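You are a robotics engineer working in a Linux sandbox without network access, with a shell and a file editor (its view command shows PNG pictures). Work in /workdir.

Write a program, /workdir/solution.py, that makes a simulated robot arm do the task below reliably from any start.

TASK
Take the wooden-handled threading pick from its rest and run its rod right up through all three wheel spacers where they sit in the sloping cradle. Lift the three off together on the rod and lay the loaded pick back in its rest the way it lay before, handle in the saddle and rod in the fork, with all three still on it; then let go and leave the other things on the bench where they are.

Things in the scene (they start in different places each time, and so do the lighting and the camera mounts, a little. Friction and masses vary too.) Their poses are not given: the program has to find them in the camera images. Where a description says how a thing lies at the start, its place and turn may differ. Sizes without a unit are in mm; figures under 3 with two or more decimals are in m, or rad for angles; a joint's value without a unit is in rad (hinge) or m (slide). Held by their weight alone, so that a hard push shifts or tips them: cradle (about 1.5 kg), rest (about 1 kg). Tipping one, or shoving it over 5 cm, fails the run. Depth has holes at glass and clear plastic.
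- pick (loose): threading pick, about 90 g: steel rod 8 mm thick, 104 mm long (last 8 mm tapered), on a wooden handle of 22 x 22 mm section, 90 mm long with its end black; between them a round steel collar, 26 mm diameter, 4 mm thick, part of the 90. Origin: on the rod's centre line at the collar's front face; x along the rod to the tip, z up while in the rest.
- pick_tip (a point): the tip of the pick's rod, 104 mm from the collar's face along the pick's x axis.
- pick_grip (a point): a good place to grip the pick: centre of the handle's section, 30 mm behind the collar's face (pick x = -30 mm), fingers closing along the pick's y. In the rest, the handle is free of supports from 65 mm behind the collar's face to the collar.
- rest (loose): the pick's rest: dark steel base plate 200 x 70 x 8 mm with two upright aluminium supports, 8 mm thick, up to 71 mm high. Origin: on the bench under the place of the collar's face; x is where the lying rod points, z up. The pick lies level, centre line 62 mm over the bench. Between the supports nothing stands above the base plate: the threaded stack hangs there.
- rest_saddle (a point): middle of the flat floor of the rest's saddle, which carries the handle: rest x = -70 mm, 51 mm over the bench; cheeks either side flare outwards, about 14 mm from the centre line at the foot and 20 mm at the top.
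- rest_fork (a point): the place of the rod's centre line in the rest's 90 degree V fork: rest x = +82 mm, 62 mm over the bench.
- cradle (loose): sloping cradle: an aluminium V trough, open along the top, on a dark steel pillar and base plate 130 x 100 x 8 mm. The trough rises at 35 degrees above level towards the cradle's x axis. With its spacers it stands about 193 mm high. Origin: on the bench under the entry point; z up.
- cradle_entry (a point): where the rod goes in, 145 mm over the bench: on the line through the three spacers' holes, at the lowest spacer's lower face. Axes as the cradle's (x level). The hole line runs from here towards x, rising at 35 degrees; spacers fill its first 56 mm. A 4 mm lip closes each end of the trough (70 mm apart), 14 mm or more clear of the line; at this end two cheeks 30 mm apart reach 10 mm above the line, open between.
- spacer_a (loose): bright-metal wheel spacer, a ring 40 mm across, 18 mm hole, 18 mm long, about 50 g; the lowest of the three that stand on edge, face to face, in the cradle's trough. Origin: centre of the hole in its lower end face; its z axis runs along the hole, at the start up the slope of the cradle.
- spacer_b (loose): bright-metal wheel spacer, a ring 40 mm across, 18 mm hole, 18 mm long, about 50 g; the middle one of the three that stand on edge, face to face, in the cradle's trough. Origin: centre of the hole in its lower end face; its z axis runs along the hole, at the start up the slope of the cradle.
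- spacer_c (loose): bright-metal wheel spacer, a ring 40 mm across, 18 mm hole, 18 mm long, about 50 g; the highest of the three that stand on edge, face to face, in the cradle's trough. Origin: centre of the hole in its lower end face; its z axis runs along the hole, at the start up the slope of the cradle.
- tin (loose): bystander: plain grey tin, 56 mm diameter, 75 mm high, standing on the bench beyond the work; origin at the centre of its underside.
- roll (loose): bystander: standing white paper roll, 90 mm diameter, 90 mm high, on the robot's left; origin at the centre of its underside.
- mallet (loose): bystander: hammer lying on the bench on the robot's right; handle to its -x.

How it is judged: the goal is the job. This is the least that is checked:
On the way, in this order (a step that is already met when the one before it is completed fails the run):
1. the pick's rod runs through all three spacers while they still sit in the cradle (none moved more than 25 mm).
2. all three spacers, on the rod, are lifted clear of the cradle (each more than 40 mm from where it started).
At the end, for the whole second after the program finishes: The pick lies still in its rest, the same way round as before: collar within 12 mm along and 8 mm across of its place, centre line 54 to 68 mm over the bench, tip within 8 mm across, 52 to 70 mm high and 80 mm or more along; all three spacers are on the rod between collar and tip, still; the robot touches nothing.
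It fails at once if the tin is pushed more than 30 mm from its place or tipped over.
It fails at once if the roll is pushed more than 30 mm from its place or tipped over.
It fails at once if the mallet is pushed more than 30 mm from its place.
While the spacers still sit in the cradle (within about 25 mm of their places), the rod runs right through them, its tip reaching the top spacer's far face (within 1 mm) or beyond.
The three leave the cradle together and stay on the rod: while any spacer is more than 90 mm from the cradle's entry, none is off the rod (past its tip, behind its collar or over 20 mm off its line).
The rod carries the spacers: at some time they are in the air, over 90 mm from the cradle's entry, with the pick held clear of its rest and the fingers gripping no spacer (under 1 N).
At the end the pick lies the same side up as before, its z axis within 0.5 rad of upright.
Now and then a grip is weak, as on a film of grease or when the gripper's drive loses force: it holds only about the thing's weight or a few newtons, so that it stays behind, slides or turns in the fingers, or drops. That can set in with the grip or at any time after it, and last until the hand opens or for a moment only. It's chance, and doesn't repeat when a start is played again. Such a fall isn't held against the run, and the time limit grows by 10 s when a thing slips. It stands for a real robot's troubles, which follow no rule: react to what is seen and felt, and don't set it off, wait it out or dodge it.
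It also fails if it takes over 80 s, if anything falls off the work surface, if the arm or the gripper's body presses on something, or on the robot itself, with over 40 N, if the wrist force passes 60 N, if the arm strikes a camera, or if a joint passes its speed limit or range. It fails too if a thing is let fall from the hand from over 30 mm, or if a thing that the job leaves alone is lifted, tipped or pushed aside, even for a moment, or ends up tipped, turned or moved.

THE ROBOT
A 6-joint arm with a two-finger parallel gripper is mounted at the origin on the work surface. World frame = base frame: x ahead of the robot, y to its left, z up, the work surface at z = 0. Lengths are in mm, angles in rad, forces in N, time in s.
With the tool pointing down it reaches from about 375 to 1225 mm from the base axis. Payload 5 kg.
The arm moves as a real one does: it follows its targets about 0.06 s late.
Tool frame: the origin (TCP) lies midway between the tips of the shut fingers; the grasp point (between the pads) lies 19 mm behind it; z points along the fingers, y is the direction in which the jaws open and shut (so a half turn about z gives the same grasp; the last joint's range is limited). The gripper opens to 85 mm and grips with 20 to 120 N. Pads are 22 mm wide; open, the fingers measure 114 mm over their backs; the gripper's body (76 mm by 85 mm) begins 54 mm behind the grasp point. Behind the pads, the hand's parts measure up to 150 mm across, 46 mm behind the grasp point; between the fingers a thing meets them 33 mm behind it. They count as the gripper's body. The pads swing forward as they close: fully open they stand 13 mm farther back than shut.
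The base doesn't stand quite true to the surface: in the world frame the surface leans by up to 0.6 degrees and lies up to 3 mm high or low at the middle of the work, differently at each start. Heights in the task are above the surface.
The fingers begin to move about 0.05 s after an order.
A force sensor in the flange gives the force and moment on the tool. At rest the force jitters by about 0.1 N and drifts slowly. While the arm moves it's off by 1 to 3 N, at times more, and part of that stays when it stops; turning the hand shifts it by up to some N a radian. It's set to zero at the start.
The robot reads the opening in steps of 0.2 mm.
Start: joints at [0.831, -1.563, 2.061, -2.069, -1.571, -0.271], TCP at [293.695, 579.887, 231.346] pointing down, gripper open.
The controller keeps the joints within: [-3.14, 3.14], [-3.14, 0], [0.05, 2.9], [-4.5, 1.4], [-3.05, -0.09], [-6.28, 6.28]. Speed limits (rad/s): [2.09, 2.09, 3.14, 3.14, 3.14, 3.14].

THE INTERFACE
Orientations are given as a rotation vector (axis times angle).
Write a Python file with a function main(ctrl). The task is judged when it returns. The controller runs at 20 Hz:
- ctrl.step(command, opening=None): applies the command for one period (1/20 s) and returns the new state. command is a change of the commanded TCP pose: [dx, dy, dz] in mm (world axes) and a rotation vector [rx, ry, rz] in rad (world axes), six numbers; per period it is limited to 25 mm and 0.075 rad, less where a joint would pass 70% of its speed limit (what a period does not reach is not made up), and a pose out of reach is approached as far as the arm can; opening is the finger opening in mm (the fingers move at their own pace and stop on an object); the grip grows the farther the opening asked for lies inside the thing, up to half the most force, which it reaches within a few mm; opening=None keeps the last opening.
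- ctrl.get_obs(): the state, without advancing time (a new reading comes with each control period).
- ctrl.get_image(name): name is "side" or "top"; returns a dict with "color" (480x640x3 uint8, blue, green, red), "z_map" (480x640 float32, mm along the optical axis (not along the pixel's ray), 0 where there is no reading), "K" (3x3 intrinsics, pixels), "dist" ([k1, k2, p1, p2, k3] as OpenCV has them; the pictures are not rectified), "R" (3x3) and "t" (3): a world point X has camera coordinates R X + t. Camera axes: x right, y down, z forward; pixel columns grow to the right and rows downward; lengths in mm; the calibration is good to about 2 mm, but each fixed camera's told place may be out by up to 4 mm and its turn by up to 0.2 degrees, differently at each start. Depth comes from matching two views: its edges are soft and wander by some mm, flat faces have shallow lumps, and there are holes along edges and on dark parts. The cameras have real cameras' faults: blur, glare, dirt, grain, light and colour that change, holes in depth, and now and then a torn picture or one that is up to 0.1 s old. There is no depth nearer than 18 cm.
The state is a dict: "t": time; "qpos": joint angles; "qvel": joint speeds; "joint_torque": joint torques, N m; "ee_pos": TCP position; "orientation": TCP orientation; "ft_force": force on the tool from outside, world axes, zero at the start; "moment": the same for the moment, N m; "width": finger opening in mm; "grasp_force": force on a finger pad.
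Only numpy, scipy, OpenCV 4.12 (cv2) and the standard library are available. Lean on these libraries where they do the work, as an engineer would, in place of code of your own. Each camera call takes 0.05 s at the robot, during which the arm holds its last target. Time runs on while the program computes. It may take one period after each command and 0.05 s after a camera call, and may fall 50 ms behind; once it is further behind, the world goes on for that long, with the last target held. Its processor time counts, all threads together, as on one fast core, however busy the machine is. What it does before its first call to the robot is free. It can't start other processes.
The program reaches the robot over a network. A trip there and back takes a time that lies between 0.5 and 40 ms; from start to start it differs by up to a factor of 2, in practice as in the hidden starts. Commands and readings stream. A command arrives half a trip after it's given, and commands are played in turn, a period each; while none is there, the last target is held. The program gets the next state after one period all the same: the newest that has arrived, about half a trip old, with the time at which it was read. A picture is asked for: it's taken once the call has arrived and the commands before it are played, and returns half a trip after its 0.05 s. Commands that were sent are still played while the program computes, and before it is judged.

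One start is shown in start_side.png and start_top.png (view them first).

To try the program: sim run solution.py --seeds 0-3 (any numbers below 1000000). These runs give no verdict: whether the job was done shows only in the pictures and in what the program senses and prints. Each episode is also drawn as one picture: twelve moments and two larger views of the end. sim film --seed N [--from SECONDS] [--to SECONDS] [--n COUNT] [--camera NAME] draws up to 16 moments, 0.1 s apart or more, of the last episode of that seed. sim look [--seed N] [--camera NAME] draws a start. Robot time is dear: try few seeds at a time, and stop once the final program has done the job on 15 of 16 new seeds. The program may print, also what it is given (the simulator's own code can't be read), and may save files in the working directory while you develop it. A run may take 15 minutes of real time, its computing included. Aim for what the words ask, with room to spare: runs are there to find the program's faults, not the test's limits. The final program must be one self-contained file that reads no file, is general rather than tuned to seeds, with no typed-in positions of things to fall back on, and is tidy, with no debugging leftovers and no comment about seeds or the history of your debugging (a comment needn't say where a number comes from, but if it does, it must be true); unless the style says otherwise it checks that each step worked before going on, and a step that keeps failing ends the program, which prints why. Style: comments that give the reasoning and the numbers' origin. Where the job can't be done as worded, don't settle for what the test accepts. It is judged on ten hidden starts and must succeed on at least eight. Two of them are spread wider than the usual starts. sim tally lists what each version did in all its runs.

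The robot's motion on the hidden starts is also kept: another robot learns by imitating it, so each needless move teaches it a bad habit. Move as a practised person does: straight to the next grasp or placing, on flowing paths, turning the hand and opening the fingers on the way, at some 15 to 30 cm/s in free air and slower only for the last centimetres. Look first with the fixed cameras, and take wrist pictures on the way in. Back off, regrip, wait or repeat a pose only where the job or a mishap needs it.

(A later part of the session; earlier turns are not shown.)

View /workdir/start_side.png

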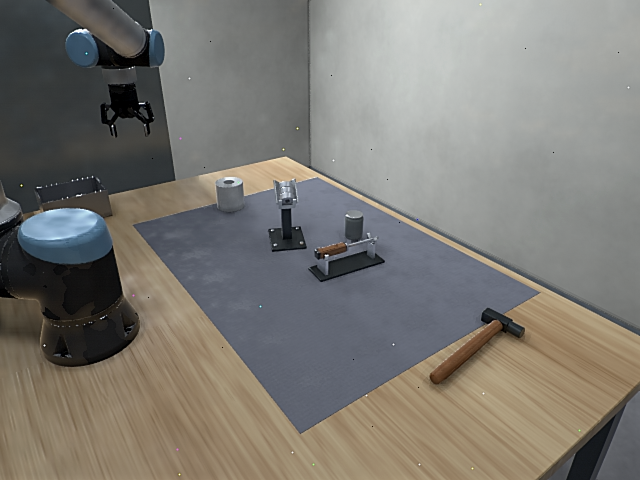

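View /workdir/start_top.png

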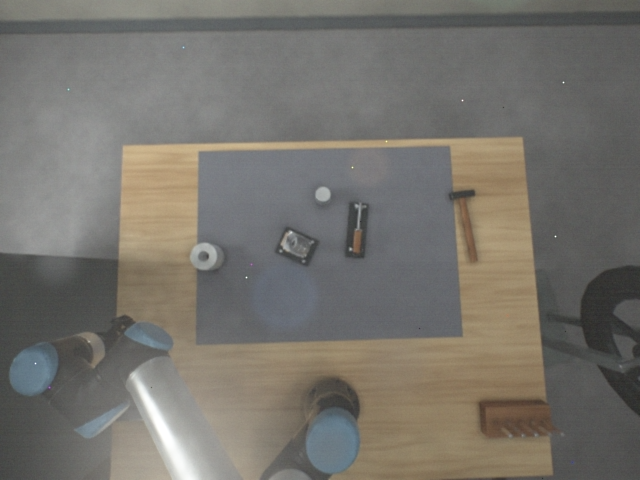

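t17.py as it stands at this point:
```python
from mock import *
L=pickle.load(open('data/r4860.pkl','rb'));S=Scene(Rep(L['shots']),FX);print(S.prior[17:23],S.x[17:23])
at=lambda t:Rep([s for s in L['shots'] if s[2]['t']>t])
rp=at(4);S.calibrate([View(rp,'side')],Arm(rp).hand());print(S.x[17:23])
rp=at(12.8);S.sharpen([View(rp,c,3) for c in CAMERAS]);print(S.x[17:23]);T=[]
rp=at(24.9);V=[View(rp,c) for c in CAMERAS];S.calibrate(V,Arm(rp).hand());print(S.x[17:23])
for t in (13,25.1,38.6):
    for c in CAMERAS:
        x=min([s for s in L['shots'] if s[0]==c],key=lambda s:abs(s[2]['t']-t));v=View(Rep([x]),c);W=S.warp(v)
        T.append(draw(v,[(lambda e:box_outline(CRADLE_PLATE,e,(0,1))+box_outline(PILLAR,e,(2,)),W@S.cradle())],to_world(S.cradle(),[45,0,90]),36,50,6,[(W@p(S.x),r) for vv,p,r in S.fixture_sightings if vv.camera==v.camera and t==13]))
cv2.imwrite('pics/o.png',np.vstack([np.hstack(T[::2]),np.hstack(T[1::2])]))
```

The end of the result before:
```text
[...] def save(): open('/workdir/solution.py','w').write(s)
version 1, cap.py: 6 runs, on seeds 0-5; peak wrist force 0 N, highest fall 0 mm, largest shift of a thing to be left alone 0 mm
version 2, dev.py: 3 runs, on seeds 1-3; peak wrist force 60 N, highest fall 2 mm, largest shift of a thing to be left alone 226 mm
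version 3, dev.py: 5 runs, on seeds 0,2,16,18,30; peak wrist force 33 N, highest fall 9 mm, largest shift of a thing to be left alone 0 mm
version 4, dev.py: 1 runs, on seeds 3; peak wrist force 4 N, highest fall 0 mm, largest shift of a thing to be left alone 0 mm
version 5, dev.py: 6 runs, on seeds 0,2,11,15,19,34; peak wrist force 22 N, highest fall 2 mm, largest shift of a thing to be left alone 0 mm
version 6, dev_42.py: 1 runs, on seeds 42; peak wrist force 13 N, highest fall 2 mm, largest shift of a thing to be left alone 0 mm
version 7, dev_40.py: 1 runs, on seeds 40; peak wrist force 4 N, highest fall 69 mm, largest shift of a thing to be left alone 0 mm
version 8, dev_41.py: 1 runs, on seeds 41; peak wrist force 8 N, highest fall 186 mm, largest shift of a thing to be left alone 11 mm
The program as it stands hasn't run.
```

```bash
cd /workdir && ls -t data | head -5; cat mock.py; cat pl.py shots.py; ls pics | head -30; ls *.png | head -30
```

```text
r4860.pkl
r17920.pkl
r36175.pkl
r13797.pkl
r20424.pkl
import sys,pickle,time,numpy as np
from solution import *
np.set_printoptions(suppress=True,precision=2,linewidth=200)
class Rep:
    def __init__(s,shots): s.sh=list(shots)
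    def get_image(s,n):
        i=[k for k,x in enumerate(s.sh) if x[0]==n][0]; _,im,s.o=s.sh.pop(i); return dict(im,z_map=np.float32(im['z_map'])/8) if im['z_map'].dtype==np.uint16 else im
    def get_obs(s): return s.o
FX=[Fixture("rest", REST + SEATED_PICK, 6), Fixture("cradle", CRADLE + [STACK], 35)]
def draw(v,items,c,w=50,h=50,s=8,pts=None):
    u=v.project(np.array(c,float)).astype(int); x=np.pad(v.color,((100,100),(100,100),(0,0)))[u[1]-h+100:u[1]+h+100,u[0]-w+100:u[0]+w+100]; x=(x-x.min())/(x.max()-x.min())
    im=cv2.resize(np.uint8(255*x**.7),None,fx=s,fy=s,interpolation=cv2.INTER_CUBIC)
    f=lambda P:np.round((v.project(P)-[u[0]-w,u[1]-h]+.5)*s-.5).astype(np.int32)
    for curves,T in items:
        for cu in curves(to_local(T,v.eye)): cv2.polylines(im,[f(to_world(T,cu.points))],False,(0,255,0),1,16)
    for T,rows in pts or []:
        P=to_world(T,rows[:,:3]);P-=((P-v.eye)*rows[:,3:6]).sum(1)[:,None]*rows[:,3:6]
        for p,wt in zip(P,rows[:,6]): cv2.circle(im,f(p).tolist(),int(1+3*wt),(255,0,255),-1)
    return im
import pickle,sys,numpy as np,cv2
from scipy.spatial.transform import Rotation as Ro
def plot(fs,out='pics/pl.png'):
  rows=[]
  for f in fs:
    L=pickle.load(open(f,'rb'));O=L['obs'];t=np.array([o['t'] for o in O]);R=Ro.from_rotvec([o['orientation'] for o in O]).as_matrix()@np.diag([1,-1,-1])
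    F=np.array([o['ft_force'] for o in O]);M=np.einsum('nij,ni->nj',R,np.array([o['moment'] for o in O]))-2.3*np.c_[-R[:,2,1],R[:,2,0],0*t];P=np.array([o['ee_pos'] for o in O])
    sp=np.r_[0,np.linalg.norm(np.diff(P,axis=0),axis=1)*20]
    for name,Y,lo,hi in(('Fworld',F,-8,8),('Mhand',M,-.6,.6),('w,gf,speed/4',np.c_[[o['width'] for o in O],[o['grasp_force'] for o in O],sp/4],0,90)):
        im=np.full((210,1700,3),255,np.uint8);X=lambda t_:(t_/t[-1]*1690).astype(int) if hasattr(t_,'shape') else int(t_/t[-1]*1690)
        for v in np.linspace(lo,hi,9 if lo else 10):
            y=int(205-(v-lo)/(hi-lo)*200);cv2.line(im,(0,y),(1700,y),(220,220,220));cv2.putText(im,'%.2g'%v,(0,y),0,.35,(0,0,0))
        for s in range(int(t[-1])+1): cv2.line(im,(X(s),0),(X(s),210),(230,230,230));cv2.putText(im,str(s),(X(s),205),0,.35,(0,0,0))
        for m in L['marks']: cv2.line(im,(X(m[1]),0),(X(m[1]),210),(0,160,200));cv2.putText(im,m[0],(X(m[1]),12),0,.4,(0,0,0))
        for k,c in enumerate(((0,0,255),(0,160,0),(255,0,0))): cv2.polylines(im,[np.c_[X(t),np.clip(205-(Y[:,k]-lo)/(hi-lo)*200,-9,220)].astype(np.int32)],False,c,1,16)
        cv2.putText(im,name+f,(40,15),0,.5,(0,0,0));rows.append(im)
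  cv2.imwrite(out,np.vstack(rows))
if __name__=='__main__': plot(sys.argv[1:])
from mock import *
def sheet(f,out='pics/o.png',skip=6):
    L=pickle.load(open(f,'rb'));T=[];last=None
    for n,im,o in L['shots'][skip:]:
        if last and last[0]==n and o['t']-last[1]<.16: continue
        last=(n,o['t']);rp=Rep([(n,im,o)]);v=View(rp,n);H=Arm(rp).hand();c=to_world(H,[10,0,0])
        if np.hypot(H[0,3]-294,H[1,3]-580)<20: c=prev
        else: prev=c-(0,0,30)
        x=draw(v,[(lambda e:pick_curves(e,104),H@frame(22))],c,55,45,3);cv2.putText(x,'%s %.1f'%(n,o['t']),(3,14),0,.5,(0,255,255),1);T.append(x)
    while len(T)%5: T.append(T[0]*0)
    return np.vstack([np.hstack(T[i:i+5]) for i in range(0,len(T),5)])
cv2.imwrite('pics/o.png',np.vstack([sheet(f) for f in sys.argv[1:]]))
cl.png
film_14_0.png
film_14_16.png
film_14_18.png
film_14_2.png
film_14_30.png
film_15_3.png
film_21_0.png
film_21_11.png
film_21_15.png
film_21_19.png
film_21_2.png
film_21_34.png
film_22_41.png
film_23_40.png
film_24_42.png
film_9_1.png
film_9_2.png
film_9_3.png
layouts.png
look_10.png
look_11.png
look_12.png
look_13.png
look_14.png
look_15.png
look_16.png
look_17.png
look_18.png
look_19.png
start_side.png
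start_top.png
```

```bash
cd /workdir && export OPENBLAS_NUM_THREADS=1; cat > t20.py <<'E'
from mock import *
for f in ('data/r4860.pkl','data/r17920.pkl','data/r36175.pkl'):
    L=pickle.load(open(f,'rb'));print(f,L['obs'][-1]['t'],len(L['marks']))
    if L['obs'][-1]['t']>40: break
rp=Rep(L['shots']);S=Scene(rp,FX);print(S.x[17:23],[(m[0],round(m[1],1)) for m in L['marks']])
for o in L['obs']:
    if 14.5<o['t']<18.5:
        rp.o=o;H=Arm(rp).hand();B=hand_balls(OPEN);g=distance(CRADLE+[STACK],S.cradle(),to_world(H,B[:,:3]))-B[:,3]
        print(round(o['t'],2),coords(between(S.cradle(),H))*[1,1,1,57,57,57],o['ft_force'],o['moment'],o['width'],g.min().round(),B[g.argmin()])
E
python t20.py; sim film --seed 41 --from 15.4 --to 17 --n 8 --camera side
```

```text
data/r4860.pkl 68.7 43
[475.51 261.48   0.06 561.49 -55.69   1.98] [('take', 0), ('cal', 4.1), ('recover', 6.1), ('put_back', 6.2), ('let_go', 10.1), ('find_pick', 10.3), ('take', 12.9), ('put_back', 17.1), ('let_go', 20.2), ('find_pick', 20.4), ('take', 20.5), ('cal', 25.0), ('insert', 25.0), ('insert', 26.2), ('insert', 27.2), ('recover', 28.1), ('put_back', 28.5), ('let_go', 33.9), ('find_pick', 34.1), ('take', 34.3), ('cal', 38.5), ('insert', 38.5), ('insert', 39.8), ('insert', 40.7), ('recover', 41.7), ('put_back', 42.1), ('let_go', 47.3), ('find_pick', 47.5), ('take', 47.7), ('cal', 51.8), ('insert', 51.8), ('insert', 53.0), ('insert', 54.0), ('recover', 54.9), ('put_back', 55.3), ('let_go', 60.5), ('find_pick', 60.7), ('take', 60.9), ('cal', 65.0), ('insert', 65.0), ('insert', 66.2), ('insert', 67.3), ('recover', 68.3)]
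14.52 [592.49  -7.62 231.05 -54.37  -0.43   0.3 ] [-1.28 -0.3   0.58] [0.03 0.   0.01] 46.080000000000005 464.0 [  0. -52.  50.  21.]
14.57 [579.16  -7.76 227.74 -54.98  -0.57   0.31] [-2.02  0.2  -0.74] [ 0.03 -0.02 -0.01] 46.080000000000005 450.0 [  0. -52.  50.  21.]
14.62 [565.85  -7.91 224.45 -55.59  -0.7    0.31] [-0.07 -1.06  1.26] [ 0.03 -0.01  0.01] 46.080000000000005 436.0 [  0. -52.  50.  21.]
14.67 [552.54  -8.08 221.18 -56.19  -0.83   0.32] [-0.91 -1.02  1.65] [ 0.05 -0.02 -0.01] 46.080000000000005 422.0 [  0. -52.  50.  21.]
14.72 [539.24  -8.22 217.89 -56.8   -0.97   0.32] [-0.19 -1.07  2.33] [ 0.05 -0.01  0.  ] 46.080000000000005 408.0 [  0. -52.  50.  21.]
14.77 [525.94  -8.38 214.61 -57.4   -1.1    0.33] [-0.06  0.6   0.01] [ 0.06 -0.02  0.  ] 46.080000000000005 394.0 [  0. -52.  50.  21.]
14.82 [512.63  -8.54 211.33 -58.01  -1.23   0.33] [-0.57  0.07  1.2 ] [ 0.06 -0.02 -0.  ] 46.080000000000005 380.0 [  0. -52.  50.  21.]
14.87 [499.34  -8.67 208.02 -58.61  -1.37   0.34] [-0.88 -0.78  0.71] [ 0.04 -0.04 -0.01] 46.080000000000005 366.0 [  0. -52.  50.  21.]
14.92 [486.04  -8.83 204.74 -59.21  -1.5    0.35] [-0.25  1.29 -0.33] [ 0.07 -0.03  0.  ] 46.080000000000005 352.0 [  0. -52.  50.  21.]
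14.97 [472.75  -8.99 201.47 -59.82  -1.63   0.35] [-1.31  1.65  0.71] [ 0.05 -0.05  0.  ] 46.080000000000005 338.0 [  0. -52.  50.  21.]
15.02 [459.43  -9.13 198.16 -60.42  -1.77   0.35] [-0.4   0.91  0.12] [ 0.07 -0.03 -0.01] 46.080000000000005 324.0 [  0. -52.  50.  21.]
15.07 [446.13  -9.29 194.88 -61.03  -1.9    0.36] [-0.73  0.07  0.81] [ 0.05 -0.03  0.  ] 46.080000000000005 310.0 [  0. -52.  50.  21.]
15.12 [432.85  -9.45 191.61 -61.63  -2.03   0.36] [-0.49 -1.36 -0.12] [ 0.07 -0.04  0.  ] 46.080000000000005 297.0 [  0. -52.  50.  21.]
15.17 [419.54  -9.58 188.31 -62.24  -2.17   0.37] [-1.33 -0.48 -0.61] [ 0.1  -0.05  0.  ] 46.080000000000005 283.0 [  0. -52.  50.  21.]
15.22 [406.23  -9.72 185.01 -62.84  -2.3    0.37] [-0.68  0.43 -0.35] [ 0.1  -0.05 -0.  ] 46.080000000000005 269.0 [  0. -52.  50.  21.]
15.27 [392.95  -9.88 181.73 -63.44  -2.44   0.38] [-1.41 -2.2   0.31] [ 0.07 -0.06 -0.  ] 46.080000000000005 255.0 [  0. -52.  50.  21.]
15.32 [379.64 -10.05 178.45 -64.05  -2.57   0.38] [-1.15 -0.91 -2.18] [ 0.08 -0.06  0.01] 46.080000000000005 241.0 [  0. -52.  50.  21.]
15.37 [366.35 -10.19 175.15 -64.65  -2.71   0.39] [-1.97  0.3  -1.17] [ 0.1  -0.07 -0.02] 46.080000000000005 227.0 [  0. -52.  50.  21.]
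15.42 [353.02 -10.38 171.9  -65.26  -2.84   0.39] [-1.04  0.2  -1.02] [ 0.11 -0.08  0.01] 46.080000000000005 213.0 [  0. -52.  50.  21.]
15.47 [339.72 -10.55 168.64 -65.86  -2.97   0.39] [1.81 0.63 0.44] [ 0.11 -0.08  0.  ] 46.080000000000005 199.0 [  0. -52.  50.  21.]
15.52 [326.42 -10.66 165.32 -66.47  -3.11   0.4 ] [ 1.83 -0.23 -0.52] [ 0.11 -0.07 -0.  ] 46.080000000000005 185.0 [  0. -52.  50.  21.]
15.57 [313.13 -10.8  162.02 -67.07  -3.24   0.4 ] [ 1.5  -0.04  1.36] [ 0.12 -0.07  0.01] 46.080000000000005 171.0 [  0. -52.  50.  21.]
15.62 [299.83 -10.94 158.66 -67.68  -3.38   0.41] [-0.27 -1.08  0.59] [ 0.11 -0.08  0.01] 46.080000000000005 158.0 [  0. -52.  50.  21.]
15.67 [286.54 -11.1  155.41 -68.28  -3.51   0.42] [-0.46 -0.13  2.63] [ 0.11 -0.09 -0.  ] 46.080000000000005 144.0 [  0. -52.  50.  21.]
15.72 [273.23 -11.25 152.14 -68.89  -3.65   0.42] [-0.45 -0.73 -0.91] [ 0.1  -0.09 -0.  ] 46.080000000000005 130.0 [  0. -52.  50.  21.]
15.77 [259.94 -11.41 148.85 -69.49  -3.78   0.42] [-0.59 -0.94  0.33] [ 0.12 -0.12  0.01] 46.080000000000005 116.0 [  0. -52.  50.  21.]
15.82 [246.64 -11.55 145.55 -70.09  -3.91   0.43] [ 0.25  0.71 -0.65] [ 0.12 -0.11  0.01] 46.080000000000005 102.0 [  0. -52.  50.  21.]
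15.87 [233.34 -11.7  142.2  -70.7   -4.05   0.43] [0.79 0.76 0.44] [ 0.12 -0.11 -0.  ] 46.080000000000005 88.0 [  0. -52.  50.  21.]
15.92 [220.07 -11.84 138.81 -71.3   -4.18   0.43] [-0.96 -0.11  0.04] [ 0.1  -0.11  0.  ] 46.080000000000005 74.0 [  0. -52.  50.  21.]
15.97 [206.81 -11.98 135.37 -71.9   -4.32   0.44] [-1.94  0.41 -0.76] [ 0.13 -0.13 -0.01] 46.080000000000005 61.0 [  0. -52.  50.  21.]
16.02 [193.57 -12.11 131.78 -72.5   -4.45   0.44] [-0.75 -0.15  0.85] [ 0.12 -0.12  0.  ] 46.080000000000005 47.0 [  0. -52.  50.  21.]
16.07 [180.42 -12.22 127.96 -73.1   -4.58   0.44] [1.27 0.83 1.06] [ 0.12 -0.12  0.02] 46.080000000000005 33.0 [  0. -52.  50.  21.]
16.12 [167.39 -12.32 123.77 -73.69  -4.71   0.44] [-1.38 -0.62 -0.72] [ 0.12 -0.14  0.  ] 46.080000000000005 19.0 [  0. -52.  50.  21.]
16.17 [155.05 -12.35 118.96 -74.25  -4.83   0.44] [ 1.16 -1.92 -0.09] [ 0.04 -0.22  0.01] 46.080000000000005 6.0 [  0. -52.  50.  21.]
16.22 [144.46 -12.26 113.35 -74.73  -4.93   0.43] [ 0.89 -1.82 -0.06] [-0.03 -0.22  0.02] 46.080000000000005 -6.0 [  0. -52.  50.  21.]
16.27 [136.37 -12.02 106.63 -75.1   -4.99   0.44] [-0.14  8.98  4.45] [ 1.69  0.07 -0.05] 46.080000000000005 -14.0 [  0. -52.  50.  21.]
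16.32 [130.45 -11.49  98.41 -75.36  -5.04   0.44] [-0.22 -0.08  2.07] [-0.03 -0.22  0.01] 46.080000000000005 -12.0 [  0. -52.  72.  21.]
16.37 [126.14 -10.81  88.29 -75.55  -5.08   0.42] [-5.43 10.55 15.06] [ 1.25  0.55 -0.04] 46.080000000000005 -16.0 [  0. -52.  72.  21.]
16.42 [123.57  -9.86  76.53 -75.65  -5.1    0.42] [ 1.11 -0.31  0.46] [-0.01 -0.2   0.01] 46.080000000000005 -12.0 [  0. -52.  72.  21.]
16.47 [122.39  -8.5   64.56 -75.71  -5.15   0.45] [ 0.63 -0.32 -0.18] [ 0.07 -0.16  0.01] 46.080000000000005 -3.0 [  0. -52.  50.  21.]
16.52 [121.97  -7.32  54.   -75.72  -5.18   0.48] [ 0.86  0.76 -0.94] [ 0.09 -0.14  0.01] 46.080000000000005 -4.0 [  0. -52.  50.  21.]
16.57 [121.8   -6.41  45.27 -75.73  -5.2    0.5 ] [-0.12 -0.09  1.16] [ 0.11 -0.13 -0.  ] 46.080000000000005 -5.0 [  0. -52.  50.  21.]
16.62 [121.73  -5.71  38.33 -75.73  -5.21   0.5 ] [-0.75  0.49 -0.5 ] [ 0.11 -0.15 -0.  ] 46.080000000000005 -5.0 [  0. -52.  50.  21.]
16.67 [121.62  -5.3   33.24 -75.73  -5.21   0.5 ] [-0.23  0.34 -0.57] [ 0.11 -0.15 -0.01] 46.080000000000005 -6.0 [  0. -52.  50.  21.]
16.72 [121.6   -4.94  29.7  -75.73  -5.21   0.5 ] [-0.23  1.08 -0.19] [ 0.12 -0.14 -0.01] 46.080000000000005 -6.0 [  0. -52.  50.  21.]
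16.77 [121.56  -4.78  27.48 -75.73  -5.2    0.5 ] [-0.13  0.47  0.12] [ 0.11 -0.15  0.01] 46.080000000000005 -6.0 [  0. -52.  50.  21.]
16.82 [121.51  -4.72  26.07 -75.73  -5.19   0.49] [-0.41  0.04  0.69] [ 0.1  -0.14  0.  ] 46.080000000000005 -6.0 [  0. -52.  50.  21.]
16.87 [121.49  -4.66  25.29 -75.72  -5.19   0.49] [-0.28 -0.56 -0.09] [ 0.12 -0.13  0.01] 45.540000000000006 -6.0 [  0. -52.  50.  21.]
16.92 [121.49  -4.66  25.14 -75.73  -5.19   0.49] [-0.3  -0.11  0.15] [ 0.11 -0.15  0.  ] 38.88 -6.0 [  0. -52.  50.  21.]
16.97 [121.43  -4.73  25.21 -75.73  -5.18   0.47] [ 0.05 -0.06  0.16] [ 0.12 -0.16  0.01] 31.5 -6.0 [  0. -52.  50.  21.]
17.02 [121.4   -4.79  25.27 -75.73  -5.18   0.47] [-0.25  0.04  0.39] [ 0.12 -0.21  0.02] 24.12 -6.0 [  0. -52.  50.  21.]
17.07 [121.39  -4.84  25.33 -75.72  -5.17   0.46] [-0.72  0.43  2.51] [0.29 0.04 0.  ] 22.500000000000004 -6.0 [  0. -52.  50.  21.]
17.12 [121.4   -4.86  25.36 -75.72  -5.16   0.46] [-0.89  0.56  2.6 ] [0.28 0.02 0.02] 22.500000000000004 -6.0 [  0. -52.  50.  21.]
17.17 [121.43  -4.8   25.65 -75.72  -5.17   0.47] [-0.22 -0.28 -0.28] [ 0.13 -0.23 -0.01] 22.500000000000004 -6.0 [  0. -52.  50.  21.]
17.22 [121.44  -4.72  26.6  -75.72  -5.18   0.48] [-0.87 -0.76 -1.09] [ 0.09 -0.12  0.  ] 22.500000000000004 -6.0 [  0. -52.  50.  21.]
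17.27 [121.47  -4.62  28.08 -75.72  -5.19   0.49] [ 0.11  0.35 -0.92] [ 0.12 -0.14 -0.01] 22.500000000000004 -6.0 [  0. -52.  50.  21.]
17.32 [121.45  -4.62  30.19 -75.73  -5.19   0.49] [-1.54 -0.13 -1.58] [ 0.1  -0.12  0.01] 22.500000000000004 -6.0 [  0. -52.  50.  21.]
17.37 [121.41  -4.65  32.53 -75.73  -5.19   0.48] [-1.12 -0.09 -1.08] [ 0.08 -0.13  0.01] 22.500000000000004 -6.0 [  0. -52.  50.  21.]
17.42 [121.43  -4.58  35.43 -75.73  -5.19   0.49] [-0.58 -0.41 -0.71] [ 0.1  -0.13  0.  ] 22.500000000000004 -6.0 [  0. -52.  50.  21.]
17.47 [121.46  -4.48  39.61 -75.73  -5.2    0.5 ] [-0.07 -0.25 -2.41] [ 0.11 -0.15 -0.  ] 22.500000000000004 -6.0 [  0. -52.  50.  21.]
17.52 [121.53  -4.42  45.51 -75.74  -5.21   0.51] [-0.83  0.32 -3.27] [ 0.13 -0.16  0.  ] 22.500000000000004 -6.0 [  0. -52.  50.  21.]
17.57 [121.64  -4.39  53.15 -75.76  -5.2    0.52] [-0.38 -0.29 -3.21] [ 0.1  -0.17 -0.  ] 22.500000000000004 -6.0 [  0. -52.  50.  21.]
17.62 [122.01  -4.38  62.5  -75.84  -5.17   0.51] [-0.84  0.78 -2.59] [ 0.07 -0.18  0.01] 22.500000000000004 -6.0 [  0. -52.  50.  21.]
17.67 [122.96  -4.54  72.87 -76.03  -5.07   0.49] [-0.38  0.32 -1.38] [ 0.03 -0.21  0.02] 22.500000000000004 -9.0 [  0. -52.  72.  21.]
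17.72 [124.9   -4.76  82.41 -76.37  -4.9    0.45] [0.44 1.47 1.72] [ 0.03 -0.19  0.02] 22.500000000000004 -18.0 [  0. -52.  72.  21.]
17.77 [128.21  -4.98  89.94 -76.9   -4.65   0.42] [ 0.62 -0.97  0.59] [-0.05 -0.18  0.01] 22.500000000000004 -22.0 [  0. -52.  72.  21.]
17.82 [133.29  -5.08  95.45 -77.7   -4.31   0.4 ] [-0.38 -1.13 -0.32] [-0.05 -0.21  0.02] 22.500000000000004 -14.0 [  0. -52.  72.  21.]
17.87 [140.38  -5.14  99.55 -78.8   -3.85   0.39] [-0.09 -1.97 -0.03] [-0.06 -0.17  0.01] 22.500000000000004 -9.0 [  0. -52.  50.  21.]
17.92 [149.    -5.1  102.7  -80.1   -3.31   0.38] [-0.46  0.85  0.11] [ 0.01 -0.12  0.  ] 22.500000000000004 -3.0 [  0. -52.  50.  21.]
17.97 [158.18  -5.12 105.41 -81.48  -2.74   0.37] [ 0.47 -0.04 -0.89] [ 0.01 -0.09  0.  ] 22.500000000000004 5.0 [  0. -52.  50.  21.]
18.02 [167.48  -5.16 107.88 -82.89  -2.15   0.37] [ 0.38  0.02 -0.16] [ 0.03 -0.06 -0.01] 22.500000000000004 13.0 [  0. -52.  50.  21.]
18.07 [176.77  -5.24 110.34 -84.3   -1.56   0.35] [-0.49 -0.67  0.87] [-0.01 -0.03  0.  ] 22.500000000000004 23.0 [  0. -52.  50.  21.]
18.12 [186.03  -5.35 112.8  -85.71  -0.97   0.33] [ 0.37  0.35 -0.63] [-0.02 -0.03  0.02] 22.500000000000004 32.0 [  0. -52.  50.  21.]
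18.17 [195.3   -5.45 115.24 -87.12  -0.38   0.32] [ 0.67 -0.8   0.05] [-0.    0.02  0.01] 22.500000000000004 41.0 [  0. -52.  50.  21.]
18.22 [204.55  -5.56 117.73 -88.53   0.21   0.3 ] [-0.23 -0.82 -0.32] [-0.03  0.05 -0.01] 22.500000000000004 51.0 [  0. -52.  50.  21.]
18.27 [213.77  -5.69 120.21 -89.94   0.81   0.28] [ 0.56 -0.61 -0.8 ] [-0.02  0.06  0.01] 22.500000000000004 60.0 [  0. -52.  50.  21.]
18.32 [222.97  -5.86 122.73 -91.36   1.41   0.25] [-0.04  1.21 -2.82] [-0.04  0.08 -0.  ] 22.500000000000004 70.0 [  0. -52.  50.  21.]
18.37 [232.23  -5.95 125.18 -92.77   2.     0.23] [ 0.03  0.05 -0.71] [-0.06  0.11  0.  ] 22.500000000000004 79.0 [  0. -52.  50.  21.]
18.42 [241.48  -6.04 127.64 -94.18   2.59   0.21] [ 0.38  0.13 -1.05] [-0.06  0.13 -0.02] 22.500000000000004 89.0 [  0. -52.  50.  21.]
18.47 [250.73  -6.16 130.12 -95.6    3.18   0.19] [-0.08 -0.64 -1.95] [-0.04  0.14 -0.01] 22.500000000000004 99.0 [  0. -52.  50.  21.]
picture: /workdir/pics/part_0_41.png
```

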